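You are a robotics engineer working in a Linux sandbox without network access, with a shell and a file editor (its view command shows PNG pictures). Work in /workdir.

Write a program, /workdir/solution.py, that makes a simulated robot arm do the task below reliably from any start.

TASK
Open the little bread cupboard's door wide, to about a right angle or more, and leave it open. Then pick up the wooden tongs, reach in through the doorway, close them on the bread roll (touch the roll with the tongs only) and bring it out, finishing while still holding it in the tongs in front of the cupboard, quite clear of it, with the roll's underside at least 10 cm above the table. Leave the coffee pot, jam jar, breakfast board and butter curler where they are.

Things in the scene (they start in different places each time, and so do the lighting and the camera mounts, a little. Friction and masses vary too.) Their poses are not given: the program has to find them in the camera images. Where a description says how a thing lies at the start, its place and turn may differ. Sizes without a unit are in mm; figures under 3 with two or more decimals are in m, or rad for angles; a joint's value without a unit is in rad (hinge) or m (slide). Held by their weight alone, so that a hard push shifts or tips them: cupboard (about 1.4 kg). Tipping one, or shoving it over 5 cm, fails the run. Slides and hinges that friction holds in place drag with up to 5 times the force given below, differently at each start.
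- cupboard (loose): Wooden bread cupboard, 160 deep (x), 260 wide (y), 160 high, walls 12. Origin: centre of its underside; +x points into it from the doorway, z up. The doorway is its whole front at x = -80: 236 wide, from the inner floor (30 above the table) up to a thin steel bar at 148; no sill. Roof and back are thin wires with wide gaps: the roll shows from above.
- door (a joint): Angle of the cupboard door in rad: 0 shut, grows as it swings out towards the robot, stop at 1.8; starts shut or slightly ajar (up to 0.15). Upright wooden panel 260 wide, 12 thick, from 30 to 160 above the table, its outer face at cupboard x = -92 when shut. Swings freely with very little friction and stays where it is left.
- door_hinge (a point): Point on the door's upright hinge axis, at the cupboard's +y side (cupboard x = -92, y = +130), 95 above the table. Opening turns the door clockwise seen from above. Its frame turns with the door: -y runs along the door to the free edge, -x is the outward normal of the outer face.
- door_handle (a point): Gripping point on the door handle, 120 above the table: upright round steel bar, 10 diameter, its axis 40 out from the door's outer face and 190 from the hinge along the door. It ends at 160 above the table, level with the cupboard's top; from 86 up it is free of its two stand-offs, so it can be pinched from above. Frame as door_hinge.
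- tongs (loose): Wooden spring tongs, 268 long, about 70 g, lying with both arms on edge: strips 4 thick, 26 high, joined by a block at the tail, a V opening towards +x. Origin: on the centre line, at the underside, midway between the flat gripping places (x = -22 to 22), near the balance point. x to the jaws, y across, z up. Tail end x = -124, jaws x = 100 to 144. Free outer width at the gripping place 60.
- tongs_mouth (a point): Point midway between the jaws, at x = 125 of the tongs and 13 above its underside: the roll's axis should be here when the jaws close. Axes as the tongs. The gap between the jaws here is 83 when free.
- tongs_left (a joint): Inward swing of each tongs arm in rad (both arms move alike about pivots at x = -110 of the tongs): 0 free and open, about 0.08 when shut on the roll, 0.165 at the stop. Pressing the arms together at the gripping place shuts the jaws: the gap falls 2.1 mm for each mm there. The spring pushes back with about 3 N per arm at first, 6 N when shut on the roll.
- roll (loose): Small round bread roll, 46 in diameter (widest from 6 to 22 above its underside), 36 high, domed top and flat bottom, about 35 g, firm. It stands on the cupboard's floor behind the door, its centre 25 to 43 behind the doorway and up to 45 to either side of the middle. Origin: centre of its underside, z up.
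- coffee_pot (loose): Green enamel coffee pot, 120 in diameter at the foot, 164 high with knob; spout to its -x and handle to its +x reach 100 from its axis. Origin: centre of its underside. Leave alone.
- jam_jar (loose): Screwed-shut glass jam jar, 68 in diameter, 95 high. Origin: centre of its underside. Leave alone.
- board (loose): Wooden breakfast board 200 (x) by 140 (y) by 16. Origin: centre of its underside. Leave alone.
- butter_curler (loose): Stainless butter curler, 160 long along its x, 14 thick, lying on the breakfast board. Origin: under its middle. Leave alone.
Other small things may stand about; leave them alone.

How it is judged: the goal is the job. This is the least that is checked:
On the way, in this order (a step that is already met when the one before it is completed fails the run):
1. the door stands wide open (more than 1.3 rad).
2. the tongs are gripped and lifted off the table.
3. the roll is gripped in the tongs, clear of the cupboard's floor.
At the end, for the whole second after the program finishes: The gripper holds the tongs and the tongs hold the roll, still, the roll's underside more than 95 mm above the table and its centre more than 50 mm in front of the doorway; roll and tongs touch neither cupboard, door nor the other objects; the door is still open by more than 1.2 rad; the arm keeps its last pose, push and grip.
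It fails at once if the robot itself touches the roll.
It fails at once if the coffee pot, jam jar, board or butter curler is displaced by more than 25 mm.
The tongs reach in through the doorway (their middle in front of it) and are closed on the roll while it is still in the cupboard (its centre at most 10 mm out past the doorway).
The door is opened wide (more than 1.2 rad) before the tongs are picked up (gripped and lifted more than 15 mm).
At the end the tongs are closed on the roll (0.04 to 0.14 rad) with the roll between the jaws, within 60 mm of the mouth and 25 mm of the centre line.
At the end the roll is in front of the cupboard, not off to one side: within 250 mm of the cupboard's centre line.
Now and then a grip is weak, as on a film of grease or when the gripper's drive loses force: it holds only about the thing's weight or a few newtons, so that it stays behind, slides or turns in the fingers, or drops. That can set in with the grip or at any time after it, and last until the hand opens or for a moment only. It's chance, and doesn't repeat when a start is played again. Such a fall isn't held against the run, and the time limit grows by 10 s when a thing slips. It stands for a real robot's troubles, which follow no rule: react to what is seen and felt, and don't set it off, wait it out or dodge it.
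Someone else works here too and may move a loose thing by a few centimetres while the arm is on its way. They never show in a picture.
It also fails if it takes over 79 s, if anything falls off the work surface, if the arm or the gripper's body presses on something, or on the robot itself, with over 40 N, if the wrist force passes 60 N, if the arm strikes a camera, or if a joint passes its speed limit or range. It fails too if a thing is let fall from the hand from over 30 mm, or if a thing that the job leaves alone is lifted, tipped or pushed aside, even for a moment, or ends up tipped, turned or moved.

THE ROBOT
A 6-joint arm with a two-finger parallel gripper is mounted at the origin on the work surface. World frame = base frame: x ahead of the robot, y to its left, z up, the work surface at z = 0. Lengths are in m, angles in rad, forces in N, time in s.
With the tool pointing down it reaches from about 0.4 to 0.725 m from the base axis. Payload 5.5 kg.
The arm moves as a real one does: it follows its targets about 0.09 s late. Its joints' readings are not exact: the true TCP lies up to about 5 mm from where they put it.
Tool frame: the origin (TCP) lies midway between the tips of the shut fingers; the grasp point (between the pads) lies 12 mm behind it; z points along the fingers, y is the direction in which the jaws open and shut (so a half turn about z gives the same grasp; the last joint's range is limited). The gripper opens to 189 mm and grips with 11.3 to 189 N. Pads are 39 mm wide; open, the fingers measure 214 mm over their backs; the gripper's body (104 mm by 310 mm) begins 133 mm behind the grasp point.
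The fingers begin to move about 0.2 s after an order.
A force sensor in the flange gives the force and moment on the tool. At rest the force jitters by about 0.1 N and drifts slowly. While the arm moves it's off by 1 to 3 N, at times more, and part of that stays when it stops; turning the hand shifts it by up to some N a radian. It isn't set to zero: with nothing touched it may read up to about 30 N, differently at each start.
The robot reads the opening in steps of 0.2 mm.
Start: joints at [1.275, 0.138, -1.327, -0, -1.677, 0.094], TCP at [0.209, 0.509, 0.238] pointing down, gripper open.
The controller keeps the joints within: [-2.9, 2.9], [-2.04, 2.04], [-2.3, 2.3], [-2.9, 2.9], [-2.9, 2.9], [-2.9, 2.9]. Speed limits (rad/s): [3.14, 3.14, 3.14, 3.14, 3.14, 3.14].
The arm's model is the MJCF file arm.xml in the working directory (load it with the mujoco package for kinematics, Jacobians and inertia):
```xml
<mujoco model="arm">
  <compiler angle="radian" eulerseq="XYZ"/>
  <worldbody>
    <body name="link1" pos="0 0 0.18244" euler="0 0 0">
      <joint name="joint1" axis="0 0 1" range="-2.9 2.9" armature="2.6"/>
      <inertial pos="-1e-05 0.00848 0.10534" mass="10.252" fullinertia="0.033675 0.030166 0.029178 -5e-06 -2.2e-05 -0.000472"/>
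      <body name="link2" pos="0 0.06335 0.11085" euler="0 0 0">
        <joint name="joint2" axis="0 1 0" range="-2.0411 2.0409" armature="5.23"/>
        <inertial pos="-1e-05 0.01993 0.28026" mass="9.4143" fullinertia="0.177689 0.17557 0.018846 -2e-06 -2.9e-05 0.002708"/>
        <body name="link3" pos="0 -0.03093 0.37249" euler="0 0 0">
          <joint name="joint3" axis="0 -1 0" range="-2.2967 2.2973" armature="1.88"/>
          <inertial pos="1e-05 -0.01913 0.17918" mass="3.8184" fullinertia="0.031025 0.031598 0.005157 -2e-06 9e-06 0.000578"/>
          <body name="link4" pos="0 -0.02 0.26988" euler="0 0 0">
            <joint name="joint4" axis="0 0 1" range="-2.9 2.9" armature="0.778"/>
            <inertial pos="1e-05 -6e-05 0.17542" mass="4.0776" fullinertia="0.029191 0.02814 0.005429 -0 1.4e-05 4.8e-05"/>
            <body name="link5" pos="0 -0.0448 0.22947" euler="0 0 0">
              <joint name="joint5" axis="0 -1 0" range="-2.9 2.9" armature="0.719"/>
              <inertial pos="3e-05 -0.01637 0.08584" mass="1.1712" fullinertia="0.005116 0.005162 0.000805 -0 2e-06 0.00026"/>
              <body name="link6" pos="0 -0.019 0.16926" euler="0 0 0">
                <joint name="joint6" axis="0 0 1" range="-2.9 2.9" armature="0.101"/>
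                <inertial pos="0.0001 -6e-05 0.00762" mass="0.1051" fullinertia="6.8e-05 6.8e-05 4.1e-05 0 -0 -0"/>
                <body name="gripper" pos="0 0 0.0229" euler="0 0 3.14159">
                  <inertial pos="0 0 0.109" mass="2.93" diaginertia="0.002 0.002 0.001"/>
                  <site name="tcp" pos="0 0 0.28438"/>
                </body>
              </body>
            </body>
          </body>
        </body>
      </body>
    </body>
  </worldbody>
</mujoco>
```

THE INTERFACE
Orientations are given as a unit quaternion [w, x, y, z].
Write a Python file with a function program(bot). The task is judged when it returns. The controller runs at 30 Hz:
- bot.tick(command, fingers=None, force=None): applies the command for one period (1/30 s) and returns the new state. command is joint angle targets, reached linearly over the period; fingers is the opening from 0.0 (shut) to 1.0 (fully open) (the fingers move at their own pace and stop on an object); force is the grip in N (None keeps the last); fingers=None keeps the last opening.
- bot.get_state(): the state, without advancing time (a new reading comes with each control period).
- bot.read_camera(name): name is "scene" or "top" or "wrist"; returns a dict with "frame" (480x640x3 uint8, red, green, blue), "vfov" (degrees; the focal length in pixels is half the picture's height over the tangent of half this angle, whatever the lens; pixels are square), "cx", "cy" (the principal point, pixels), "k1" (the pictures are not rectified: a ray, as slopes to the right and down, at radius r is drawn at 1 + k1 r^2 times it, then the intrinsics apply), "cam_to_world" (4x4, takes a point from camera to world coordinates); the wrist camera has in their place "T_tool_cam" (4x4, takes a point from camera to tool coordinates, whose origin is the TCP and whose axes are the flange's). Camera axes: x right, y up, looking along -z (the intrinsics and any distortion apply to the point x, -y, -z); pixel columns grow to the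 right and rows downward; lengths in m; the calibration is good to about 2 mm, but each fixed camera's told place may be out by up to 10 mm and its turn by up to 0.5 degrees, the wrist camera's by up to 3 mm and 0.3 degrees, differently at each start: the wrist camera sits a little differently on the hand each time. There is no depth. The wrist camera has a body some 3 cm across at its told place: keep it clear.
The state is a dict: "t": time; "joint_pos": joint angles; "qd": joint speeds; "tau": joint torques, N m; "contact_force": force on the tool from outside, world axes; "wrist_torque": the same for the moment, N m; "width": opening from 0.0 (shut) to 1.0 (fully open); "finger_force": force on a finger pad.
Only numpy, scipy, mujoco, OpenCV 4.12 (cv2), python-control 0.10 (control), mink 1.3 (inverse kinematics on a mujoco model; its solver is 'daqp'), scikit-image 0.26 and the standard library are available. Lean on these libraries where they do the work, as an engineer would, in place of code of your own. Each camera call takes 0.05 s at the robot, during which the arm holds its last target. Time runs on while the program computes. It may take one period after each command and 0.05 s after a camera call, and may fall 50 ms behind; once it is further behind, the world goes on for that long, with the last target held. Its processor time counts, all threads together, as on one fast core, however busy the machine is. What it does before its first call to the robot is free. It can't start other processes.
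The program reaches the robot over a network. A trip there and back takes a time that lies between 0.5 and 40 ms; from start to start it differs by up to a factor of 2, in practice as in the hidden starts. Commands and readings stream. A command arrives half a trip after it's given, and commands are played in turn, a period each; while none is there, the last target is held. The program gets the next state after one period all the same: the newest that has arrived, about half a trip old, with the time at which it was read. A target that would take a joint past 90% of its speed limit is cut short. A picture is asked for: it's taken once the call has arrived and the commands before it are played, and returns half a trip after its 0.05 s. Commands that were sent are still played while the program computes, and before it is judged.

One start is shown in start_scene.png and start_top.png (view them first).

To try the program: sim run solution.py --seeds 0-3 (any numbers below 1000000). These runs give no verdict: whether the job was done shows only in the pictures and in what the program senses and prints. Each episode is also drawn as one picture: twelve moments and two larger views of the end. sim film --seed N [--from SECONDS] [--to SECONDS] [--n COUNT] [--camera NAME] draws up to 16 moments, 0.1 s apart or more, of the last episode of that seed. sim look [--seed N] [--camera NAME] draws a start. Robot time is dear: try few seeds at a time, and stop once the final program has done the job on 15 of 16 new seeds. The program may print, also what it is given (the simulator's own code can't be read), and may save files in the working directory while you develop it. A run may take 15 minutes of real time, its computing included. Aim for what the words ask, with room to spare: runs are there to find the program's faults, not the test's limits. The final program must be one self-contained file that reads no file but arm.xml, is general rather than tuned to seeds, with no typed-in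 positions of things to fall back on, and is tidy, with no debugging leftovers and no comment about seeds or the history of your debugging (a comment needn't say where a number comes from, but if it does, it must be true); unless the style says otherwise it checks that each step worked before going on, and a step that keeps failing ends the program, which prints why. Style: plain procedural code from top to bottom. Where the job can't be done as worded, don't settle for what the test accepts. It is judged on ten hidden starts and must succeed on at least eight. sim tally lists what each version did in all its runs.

View /workdir/start_scene.png

View /workdir/start_top.png

```bash
cd /workdir; ls -la; sim --help; sim run --help; sim look --help; sim film --help; nproc; python -V
```

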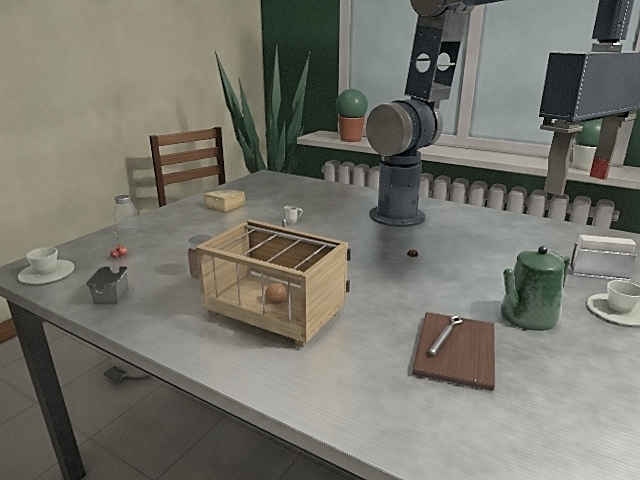

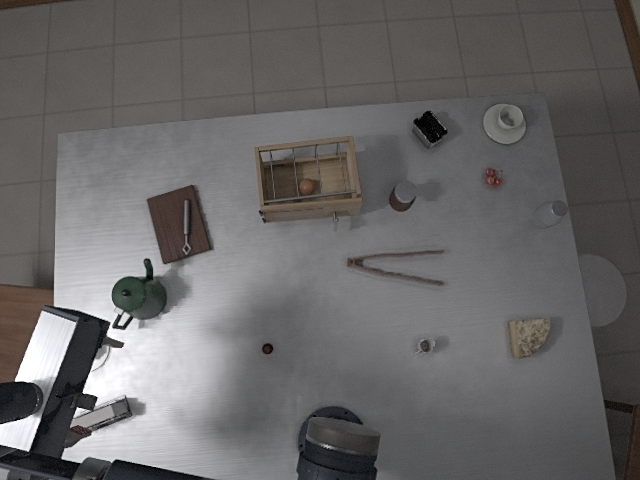

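```text
total 816
drwxr-xr-x  3 agent agent   4096 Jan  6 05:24 .
drwxr-xr-x 23 root  root    4096 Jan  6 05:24 ..
-rw-r--r--  1 agent agent   2090 Jan  1  1970 arm.xml
drwxr-xr-x  2 agent agent   4096 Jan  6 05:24 pics
-rw-r--r--  1 agent agent 445810 Jan  1  1970 start_scene.png
-rw-r--r--  1 agent agent 371675 Jan  1  1970 start_top.png
usage: sim [-h] {run,look,film,tally} ...

positional arguments:
  {run,look,film,tally}

options:
  -h, --help            show this help message and exit
usage: sim run [-h] [--seeds SEEDS] [--film] program

positional arguments:
  program

options:
  -h, --help     show this help message and exit
  --seeds SEEDS
  --film
usage: sim look [-h] [--seed SEED] [--camera CAMERA]

options:
  -h, --help       show this help message and exit
  --seed SEED
  --camera CAMERA
usage: sim film [-h] [--seed SEED] [--from START] [--to STOP] [--n N]
                [--camera CAMERA]

options:
  -h, --help       show this help message and exit
  --seed SEED
  --from START
  --to STOP
  --n N
  --camera CAMERA
4
Python 3.13.15
```

```bash
cd /workdir; for s in 0 1 2 3 4 5 6 7 8 9 10 11; do sim look --seed $s --camera top; done; sim look --seed 0 --camera wrist; sim look --seed 0; ls pics
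```

```text
picture: /workdir/pics/look_1.png
picture: /workdir/pics/look_2.png
picture: /workdir/pics/look_3.png
picture: /workdir/pics/look_4.png
picture: /workdir/pics/look_5.png
picture: /workdir/pics/look_6.png
picture: /workdir/pics/look_7.png
picture: /workdir/pics/look_8.png
picture: /workdir/pics/look_9.png
picture: /workdir/pics/look_10.png
picture: /workdir/pics/look_11.png
picture: /workdir/pics/look_12.png
picture: /workdir/pics/look_13.png
picture: /workdir/pics/look_14.png
look_1.png
look_10.png
look_11.png
look_12.png
look_13.png
look_14.png
look_2.png
look_3.png
look_4.png
look_5.png
look_6.png
look_7.png
look_8.png
look_9.png
```

```bash
cd /workdir; python -c "
import cv2,numpy as np
I=[cv2.imread(f'pics/look_{i}.png') for i in range(1,15)]
print([i.shape for i in I])
cv2.imwrite('m1.png',np.vstack([np.hstack(I[0:3]),np.hstack(I[3:6])]))
cv2.imwrite('m2.png',np.vstack([np.hstack(I[6:9]),np.hstack(I[9:12])]))
cv2.imwrite('m3.png',np.hstack(I[12:14]))
"
```

View /workdir/m1.png

View /workdir/m2.png

View /workdir/m3.png

```text
[(480, 640, 3), (480, 640, 3), (480, 640, 3), (480, 640, 3), (480, 640, 3), (480, 640, 3), (480, 640, 3), (480, 640, 3), (480, 640, 3), (480, 640, 3), (480, 640, 3), (480, 640, 3), (480, 640, 3), (480, 640, 3)]
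```

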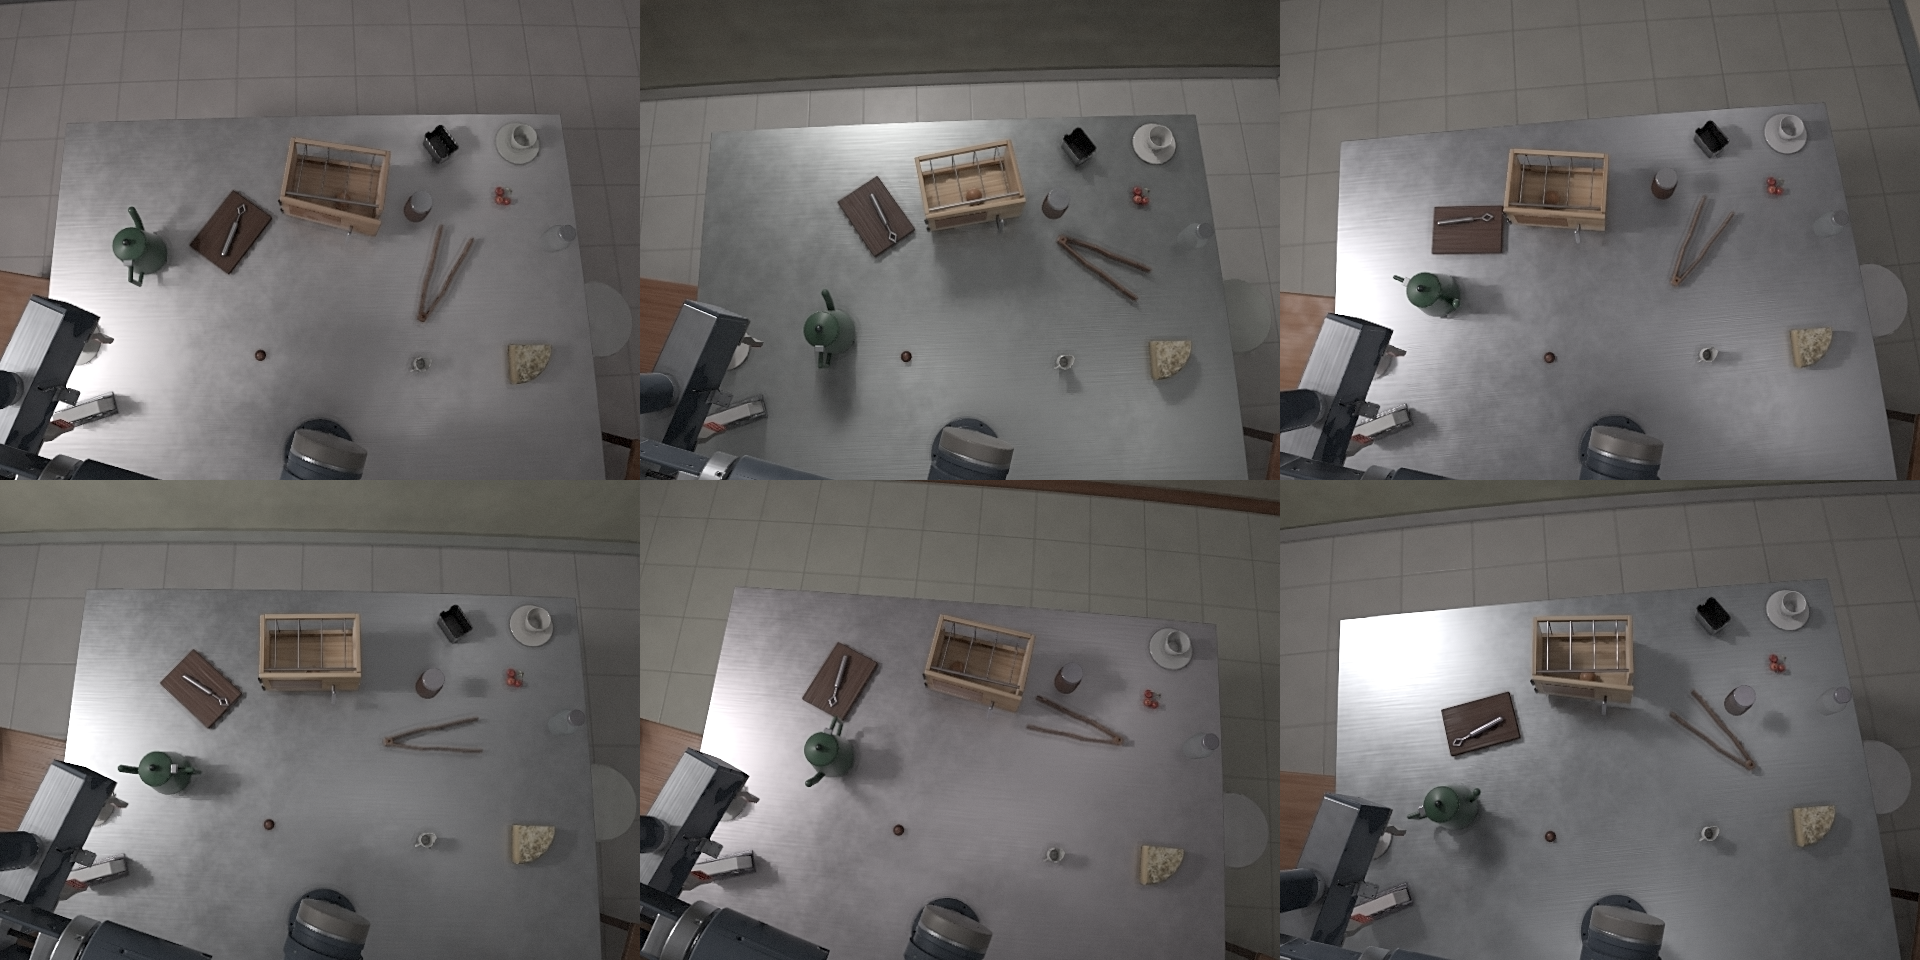

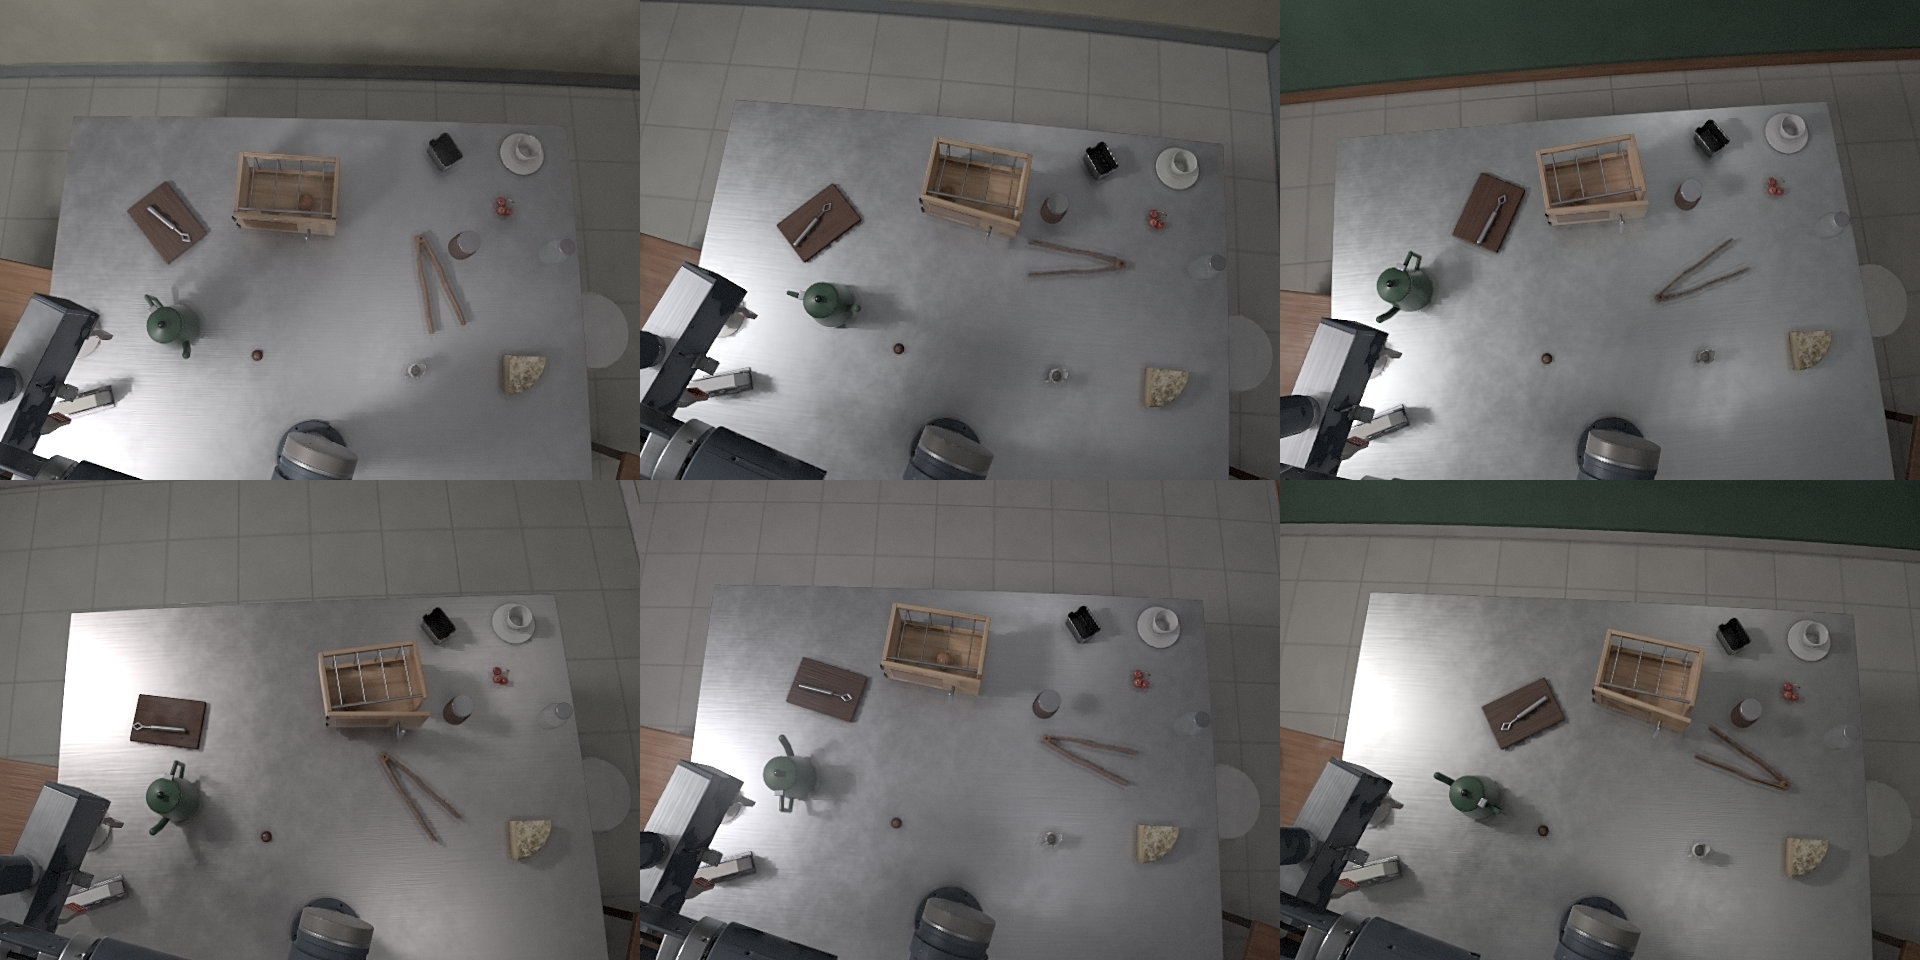

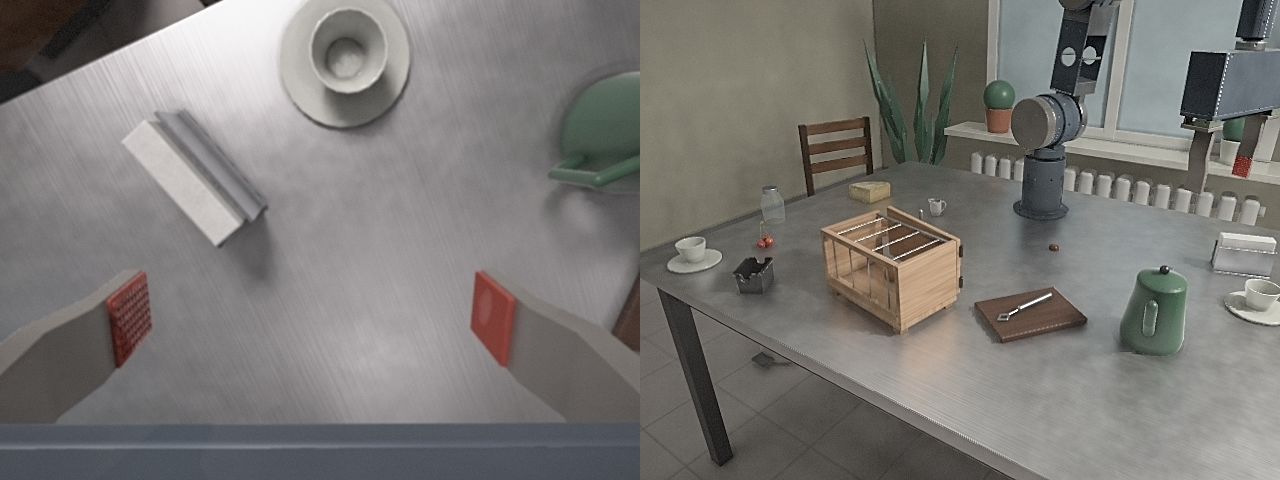

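```bash
cd /workdir; mkdir -p data; cat > probe.py <<'E'
import numpy as np, pickle, time
def program(bot):
    s=bot.get_state(); print(s)
    d={}
    for n in ('scene','top','wrist'):
        c=bot.read_camera(n); d[n]=c
        print(n,{k:(np.round(v,4) if k!='frame' else 0) for k,v in c.items()})
    pickle.dump(d,open(f'data/p{int(time.time()*10)}.pk','wb'))
    print(bot.get_state()['t'])
E
sim run probe.py --seeds 0; ls data pics
```

```text
seed 0: ran (1.49 s)
  peaks (forces smoothed over 0.04 s; joint_speed as a share of its limit): {'wrist_N': 0.04, 'joint_speed': 0.0}
  printed:
    {'t': 0.0, 'joint_pos': array([ 1.27459742e+00,  1.37976591e-01, -1.32780474e+00,  1.10976261e-04,
           -1.67670060e+00,  9.35938720e-02]), 'qd': array([ 1.71959468e-03, -9.32280691e-04, -3.26793735e-03, -1.26758575e-03,
           -2.55602825e-03, -4.46579517e-05]), 'tau': array([ 3.18800625e-02, -7.00845833e+01,  4.97462093e+01, -2.62206873e+00,
           -2.93631443e-03,  1.57100577e-02]), 'contact_force': array([ 3.1603479 ,  5.82141769, -9.73474985]), 'wrist_torque': array([ 0.13979186, -0.18220896, -0.06298894]), 'finger_force': 0.0, 'width': 1.0002121340687316}
    scene {'frame': 0, 'vfov': np.float64(53.8192), 'cx': np.float64(315.5998), 'cy': np.float64(244.2088), 'k1': np.float64(-0.0319), 'cam_to_world': array([[-0.54  , -0.3538,  0.7637,  1.393 ],
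           [ 0.8416, -0.2394,  0.4842,  0.5576],
           [ 0.0115,  0.9042,  0.427 ,  0.5763],
           [ 0.    ,  0.    ,  0.    ,  1.    ]])}
    top {'frame': 0, 'vfov': np.float64(52.0092), 'cx': np.float64(319.3476), 'cy': np.float64(244.1407), 'k1': np.float64(-0.0746), 'cam_to_world': array([[-0.0259,  0.9762, -0.2152,  0.2679],
           [-0.9997, -0.0258,  0.0031, -0.0057],
           [-0.0026,  0.2152,  0.9766,  1.3387],
           [ 0.    ,  0.    ,  0.    ,  1.    ]])}
    wrist {'frame': 0, 'vfov': np.float64(56.9899), 'cx': np.float64(314.4299), 'cy': np.float64(249.0938), 'k1': np.float64(-0.0037), 'T_tool_cam': array([[ 5.000e-04,  9.670e-01,  2.547e-01,  9.350e-02],
           [ 1.000e+00, -5.000e-04, -2.000e-04,  3.500e-03],
           [-0.000e+00,  2.547e-01, -9.670e-01, -2.450e-01],
           [ 0.000e+00,  0.000e+00,  0.000e+00,  1.000e+00]])}
    0.1833
1 run
data:
p17992132435.pk

pics:
look_1.png
look_10.png
look_11.png
look_12.png
look_13.png
look_14.png
look_2.png
look_3.png
look_4.png
look_5.png
look_6.png
look_7.png
look_8.png
look_9.png
```

```bash
cd /workdir; for s in $(seq 12 47); do sim look --seed $s --camera top >/dev/null; done; python -c "
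import cv2,numpy as np
I=[cv2.imread(f'pics/look_{i}.png')[100:380,200:520] for i in range(15,51)]
cv2.imwrite('m1.png',np.vstack([np.hstack(I[6*r:6*r+6]) for r in range(6)]))
"
cat > k.py <<'E'
import mujoco, numpy as np, mink,time
m=mujoco.MjModel.from_xml_path('arm.xml');d=mujoco.MjData(m)
d.qpos[:]=[1.275, 0.138, -1.327, -0, -1.677, 0.094];mujoco.mj_kinematics(m,d);print(d.site_xpos,d.site_xmat.reshape(3,3))
c=mink.Configuration(m);t=mink.FrameTask('tcp','site',1,1,lm_damping=1e-6)
for z in (0.005,0.04,0.13,0.25,0.35):
  for r in (0.3,0.33,0.36,0.4,0.5,0.6,0.7,0.75):
    c.update(np.array([0,.138,-1.327,0,-1.677,0]))
    t.set_target(mink.SE3.from_rotation_and_translation(mink.SO3.from_matrix(np.diag([1.,-1,-1])),np.array([r,0,z])))
    t0=time.time()
    for i in range(30): c.integrate_inplace(mink.solve_ik(c,[t],1,'daqp',1e-6),1)
    print(z,r,c.q.round(2),np.linalg.norm(t.compute_error(c)).round(4),round(time.time()-t0,4))
E
python k.py
```

View /workdir/m1.png

```text
[[0.20877623 0.50884488 0.23842971]] [[ 3.79997549e-01  9.24987485e-01 -1.18742162e-04]
 [ 9.24987404e-01 -3.79997566e-01 -3.89655473e-04]
 [-4.05548169e-04  3.82331210e-05 -9.99999917e-01]]
0.005 0.3 [ 0.16 -0.45 -2.3   0.   -1.3   0.16] 0.0231 0.0058
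0.005 0.33 [ 0.16 -0.41 -2.29 -0.   -1.26  0.16] 0.0 0.005
0.005 0.36 [ 0.14 -0.31 -2.22  0.   -1.23  0.14] 0.0 0.0049
0.005 0.4 [ 0.13 -0.19 -2.12 -0.   -1.21  0.13] 0.0 0.0049
0.005 0.5 [ 0.1   0.09 -1.86 -0.   -1.2   0.1 ] 0.0 0.0047
0.005 0.6 [ 0.09  0.34 -1.56 -0.   -1.24  0.09] 0.0 0.0048
0.005 0.7 [ 0.07  0.61 -1.2  -0.   -1.33  0.07] 0.0 0.0048
0.005 0.75 [ 0.07  0.76 -0.98 -0.   -1.4   0.07] 0.0 0.0048
0.04 0.3 [ 0.17 -0.54 -2.3   0.   -1.38  0.17] 0.0049 0.0048
0.04 0.33 [ 0.16 -0.45 -2.24 -0.   -1.34  0.16] 0.0 0.0049
0.04 0.36 [ 0.14 -0.35 -2.17  0.   -1.31  0.14] 0.0 0.0047
0.04 0.4 [ 0.13 -0.22 -2.08  0.   -1.29  0.13] 0.0 0.0047
0.04 0.5 [ 0.1   0.06 -1.82 -0.   -1.27  0.1 ] 0.0 0.0049
0.04 0.6 [ 0.09  0.32 -1.52 -0.   -1.31  0.09] 0.0 0.0048
0.04 0.7 [ 0.07  0.59 -1.16 -0.   -1.4   0.07] 0.0 0.0047
0.04 0.75 [ 0.07  0.74 -0.93 -0.   -1.47  0.07] 0.0 0.0046
0.13 0.3 [ 0.17 -0.58 -2.15 -0.   -1.57  0.17] 0.0 0.0052
0.13 0.33 [ 0.16 -0.48 -2.09  0.   -1.54  0.16] 0.0 0.0051
0.13 0.36 [ 0.14 -0.39 -2.02  0.   -1.51  0.14] 0.0 0.0053
0.13 0.4 [ 0.13 -0.27 -1.94  0.   -1.48  0.13] 0.0 0.0047
0.13 0.5 [ 0.1   0.   -1.69 -0.   -1.45  0.1 ] 0.0 0.0047
0.13 0.6 [ 0.09  0.27 -1.39 -0.   -1.48  0.09] 0.0 0.0051
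0.13 0.7 [ 0.07  0.56 -1.01 -0.   -1.57  0.07] 0.0 0.0049
0.13 0.75 [ 0.07  0.74 -0.76 -0.   -1.65  0.07] 0.0 0.005
0.25 0.3 [ 0.17 -0.54 -1.88 -0.   -1.8   0.17] 0.0 0.0051
0.25 0.33 [ 0.16 -0.45 -1.83 -0.   -1.77  0.16] 0.0 0.005
0.25 0.36 [ 0.14 -0.37 -1.77 -0.   -1.74  0.14] 0.0 0.0047
0.25 0.4 [ 0.13 -0.26 -1.69  0.   -1.72  0.13] 0.0 0.0047
0.25 0.5 [ 0.1   0.   -1.44  0.   -1.69  0.1 ] 0.0 0.0048
0.25 0.6 [ 0.09  0.28 -1.14 -0.   -1.72  0.09] 0.0 0.0045
0.25 0.7 [ 0.07  0.62 -0.69 -0.   -1.83  0.07] 0.0 0.0047
0.25 0.75 [ 0.07  0.9  -0.26 -0.   -1.98  0.07] 0.0 0.0047
0.35 0.3 [ 0.17 -0.45 -1.61 -0.   -1.98  0.17] 0.0 0.0047
0.35 0.33 [ 0.16 -0.38 -1.56  0.   -1.95  0.16] 0.0 0.0047
0.35 0.36 [ 0.14 -0.3  -1.51  0.   -1.93  0.14] 0.0 0.0046
0.35 0.4 [ 0.13 -0.2  -1.43  0.   -1.91  0.13] 0.0 0.0047
0.35 0.5 [ 0.1   0.07 -1.17 -0.   -1.9   0.1 ] 0.0 0.005
0.35 0.6 [ 0.09  0.37 -0.82 -0.   -1.95  0.09] 0.0 0.0047
0.35 0.7 [ 0.07  1.24  0.57 -0.   -2.47  0.07] 0.0407 0.0048
0.35 0.75 [ 0.07  1.26  0.59  0.   -2.47  0.07] 0.0872 0.0048
```

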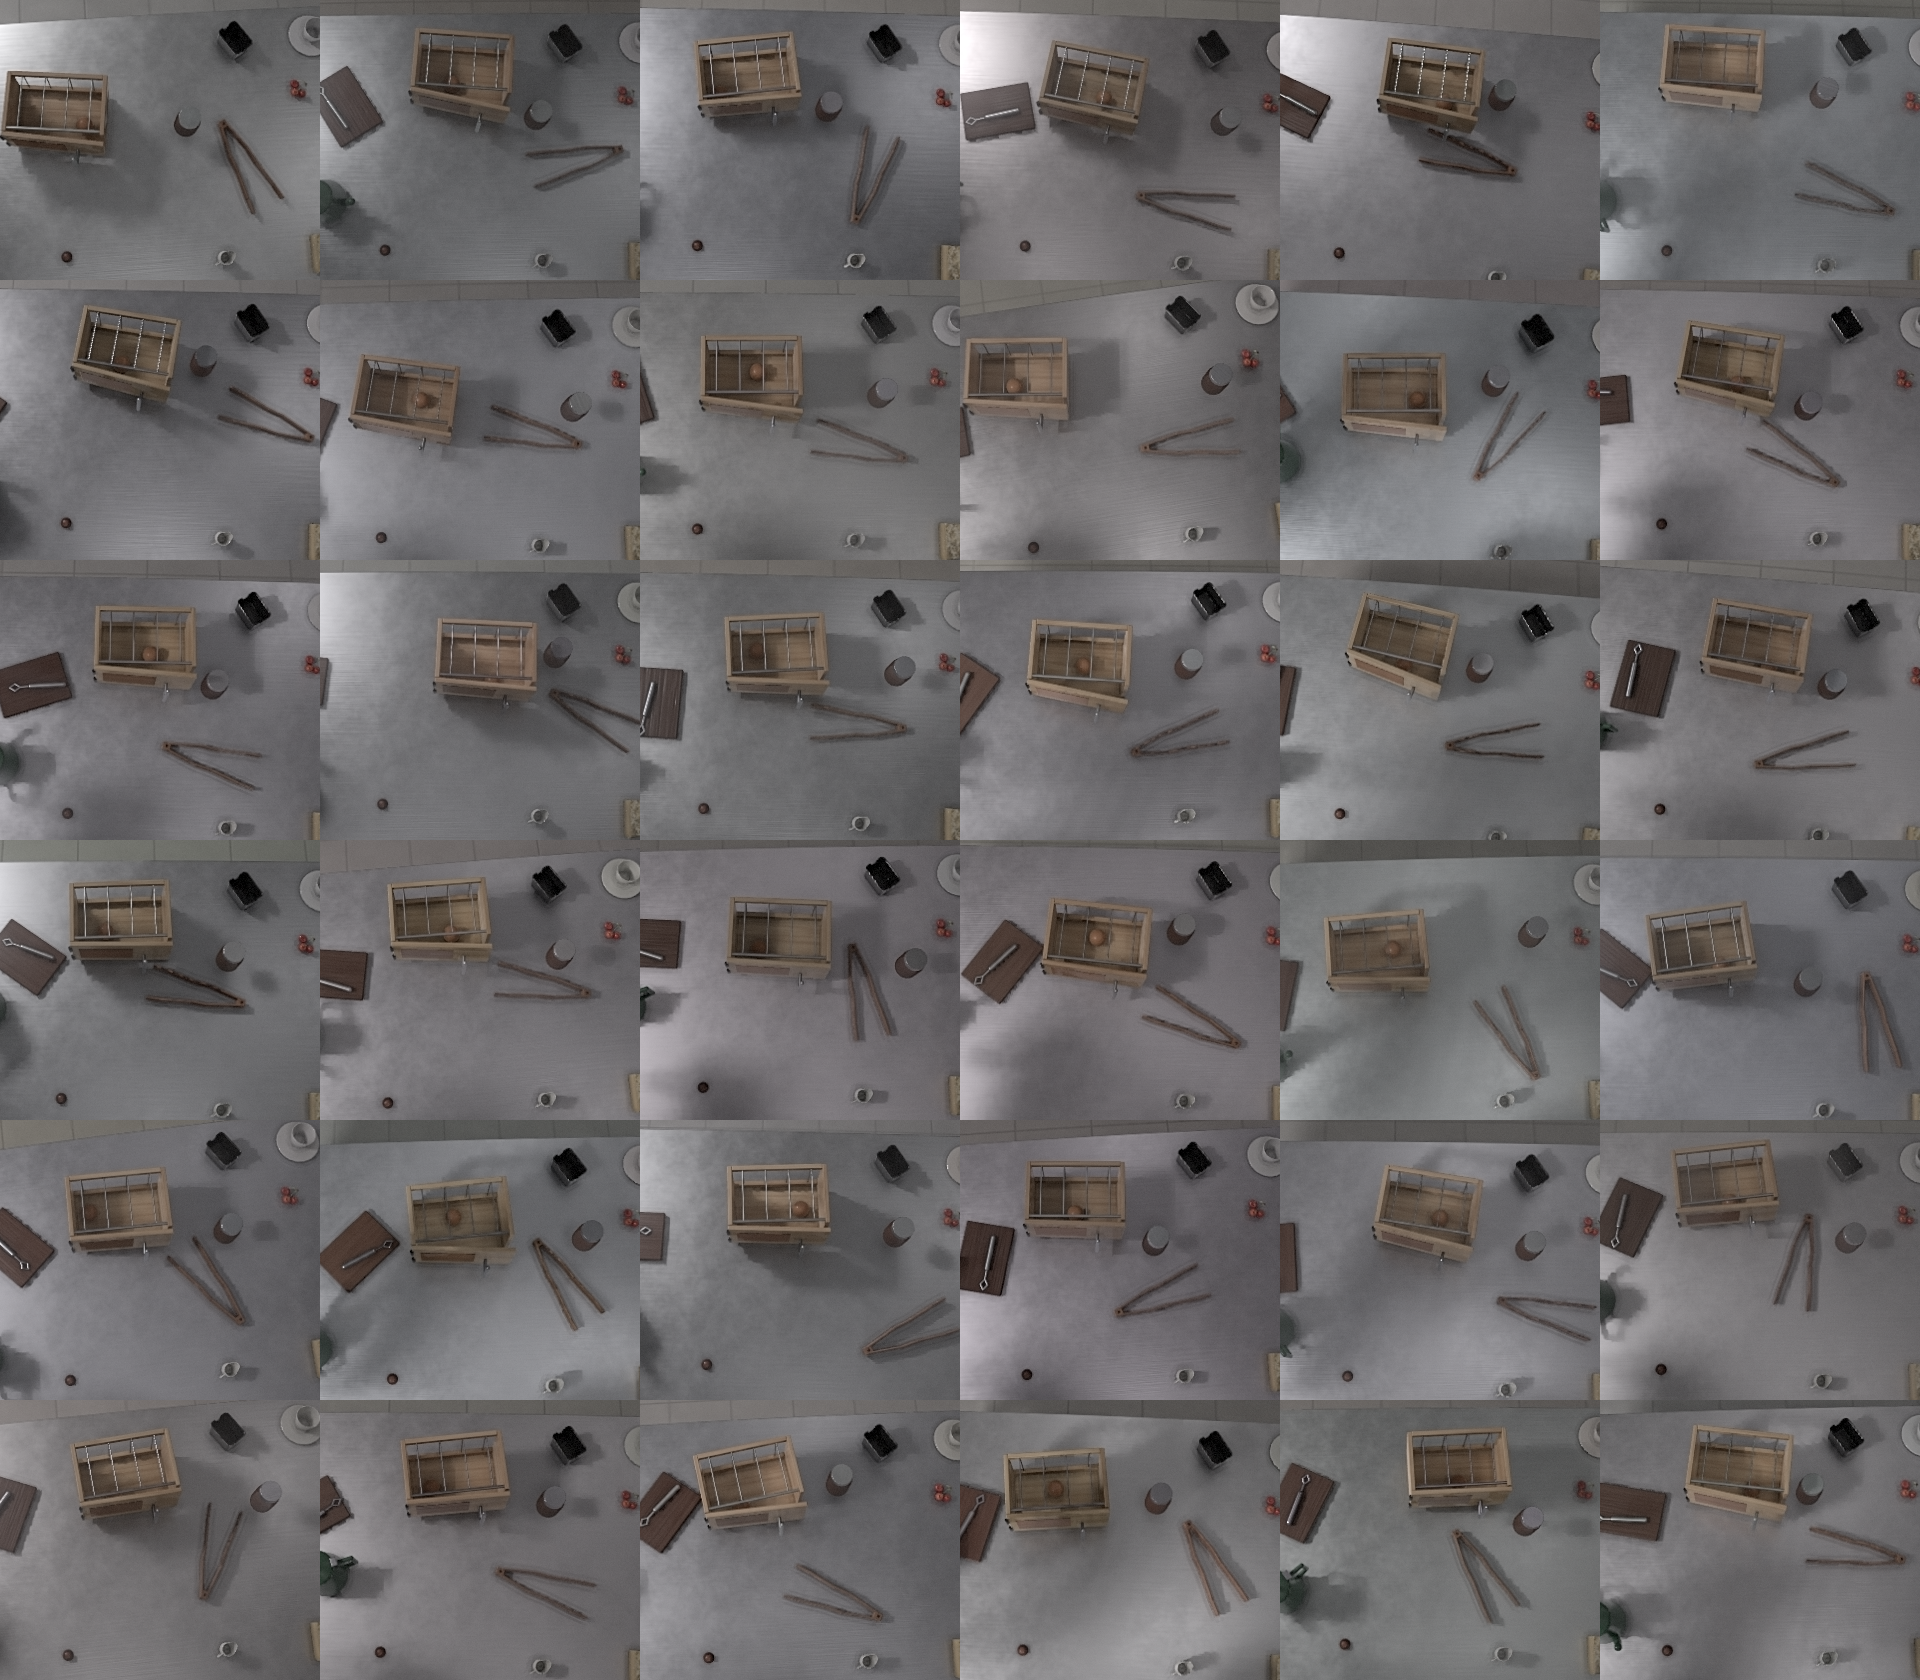

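```bash
cd /workdir; cat > probe.py <<'E'
import numpy as np, pickle, time, mujoco, mink, os
from scipy.spatial.transform import Rotation
M=mujoco.MjModel.from_xml_path('arm.xml');D=mujoco.MjData(M)
C=mink.Configuration(M);T=mink.FrameTask('tcp','site',1,1,lm_damping=1e-6)
def fk(q):
    D.qpos[:]=q;mujoco.mj_kinematics(M,D);H=np.eye(4);H[:3,:3]=D.site_xmat.reshape(3,3);H[:3,3]=D.site_xpos[0];return H
def ik(p,q):
    C.update(q);R=Rotation.from_euler('z',p[3]).as_matrix()@np.diag([1.,-1,-1])
    T.set_target(mink.SE3.from_rotation_and_translation(mink.SO3.from_matrix(R),np.array(p[:3])))
    for i in range(30): C.integrate_inplace(mink.solve_ik(C,[T],1,'daqp',1e-6),1)
    return C.q.copy()
def program(bot):
    s=bot.get_state(); q=s['joint_pos'].copy(); out=[]
    def shot(n):
        c=bot.read_camera(n); s=bot.get_state()
        if n=='wrist': c['cam_to_world']=fk(s['joint_pos'])@c['T_tool_cam']
        c['tool']=fk(s['joint_pos']);c['name']=n;c['width']=s['width'];out.append(c)
    shot('top');shot('scene');shot('wrist')
    for p,dur,f in (([.62,0,.29,0],1.6,1),([.55,0,.22,0],.7,.2),([.5,-.25,.25,0],.9,.5),([.5,-.25,.18,-1.57],1.4,.5)):
        q1=ik(p,q);n=int(dur*30)
        for i in range(1,n+1):
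            u=i/n;s=bot.tick(q+(q1-q)*u**3*(10-15*u+6*u*u),f)
        q=q1
        e=[]
        for i in range(10): s=bot.tick(q); e.append(np.linalg.norm(fk(s['joint_pos'])[:3,3]-p[:3]))
        print(np.round(np.array(e)*1000,1),s['width'],s['contact_force'].round(1))
        shot('wrist')
    pickle.dump(out,open(f'data/a{len(os.listdir("data"))}.pk','wb'))
E
rm data/*; sim run probe.py --seeds 16;sim run probe.py --seeds 30; sim run probe.py --seeds 6; sim run probe.py --seeds 9; python -c "
import cv2,numpy as np,pickle
R=[np.hstack([c['frame'][...,::-1] for c in [pickle.load(open(f'data/a{i}.pk','rb'))[j] for j in (3,4,5)]]) for i in range(4)]
cv2.imwrite('m1.png',np.vstack(R))"
```

View /workdir/m1.png

```text
seed 16: ran (7.69 s)
  peaks (forces smoothed over 0.04 s; joint_speed as a share of its limit): {'wrist_N': 5.46, 'joint_speed': 0.66}; upsets: ['tongs was moved 20 mm at 3.7 s']
  printed:
    [1.2 0.8 0.6 0.6 0.5 0.5 0.5 0.4 0.4 0.4] 1.0002121340687316 [0.9 1.2 3.6]
    [4.7 3.5 2.9 2.4 2.1 1.8 1.5 1.3 1.  0.8] 0.2000424268137463 [0.6 0.7 3.8]
    [4.  2.9 2.4 2.  1.8 1.6 1.5 1.3 1.2 1.1] 0.5001060670343658 [0.5 0.7 3.3]
    [2.5 2.2 1.9 1.6 1.4 1.2 1.  0.8 0.7 0.6] 0.5001060670343658 [1.8 4.5 3.9]
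seed 16 drawn, picture: /workdir/pics/film_2_16.png
1 run
seed 30: ran (7.67 s)
  peaks (forces smoothed over 0.04 s; joint_speed as a share of its limit): {'wrist_N': 5.46, 'joint_speed': 0.66}
  printed:
    [1.  0.7 0.6 0.6 0.5 0.5 0.4 0.4 0.4 0.4] 1.0002121340687316 [ 2.9 -4.6  6.6]
    [4.3 3.3 2.7 2.3 2.  1.7 1.4 1.2 1.  0.8] 0.2000424268137463 [ 3.1 -4.8  6.8]
    [3.7 2.7 2.3 2.  1.7 1.6 1.4 1.3 1.2 1. ] 0.5001060670343658 [ 3.1 -4.9  6.4]
    [2.4 2.1 1.8 1.6 1.3 1.1 0.9 0.8 0.6 0.5] 0.5001060670343658 [ 3.8 -7.3  6.8]
seed 30 drawn, picture: /workdir/pics/film_3_30.png
1 run
seed 6: ran (7.69 s)
  peaks (forces smoothed over 0.04 s; joint_speed as a share of its limit): {'wrist_N': 5.46, 'joint_speed': 0.66}
  printed:
    [1.2 0.8 0.6 0.6 0.5 0.5 0.5 0.4 0.4 0.4] 1.0002121340687316 [-1.5  5.1  0.7]
    [4.7 3.5 2.9 2.4 2.1 1.8 1.5 1.3 1.  0.8] 0.2000424268137463 [-0.6  4.7  1.5]
    [4.  2.9 2.4 2.  1.8 1.6 1.5 1.3 1.2 1.1] 0.5001060670343658 [-1.1  4.5  0.5]
    [2.5 2.2 1.9 1.6 1.4 1.1 1.  0.8 0.7 0.6] 0.5001060670343658 [-4.1  1.8  1. ]
seed 6 drawn, picture: /workdir/pics/film_4_6.png
1 run
seed 9: ran (7.7 s)
  peaks (forces smoothed over 0.04 s; joint_speed as a share of its limit): {'wrist_N': 5.46, 'joint_speed': 0.66}
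  printed:
    [1.2 0.8 0.6 0.6 0.5 0.5 0.5 0.4 0.4 0.4] 1.0002121340687316 [-5.3 -3.8 -4.4]
    [4.7 3.5 2.9 2.4 2.1 1.8 1.5 1.3 1.  0.8] 0.2000424268137463 [-4.7 -3.6 -4.7]
    [4.  2.9 2.4 2.  1.8 1.6 1.5 1.3 1.2 1.1] 0.5001060670343658 [-5.3 -3.4 -4.2]
    [2.5 2.2 1.9 1.6 1.4 1.1 1.  0.8 0.7 0.6] 0.5001060670343658 [-7.7 -2.  -4.5]
seed 9 drawn, picture: /workdir/pics/film_5_9.png
1 run
```

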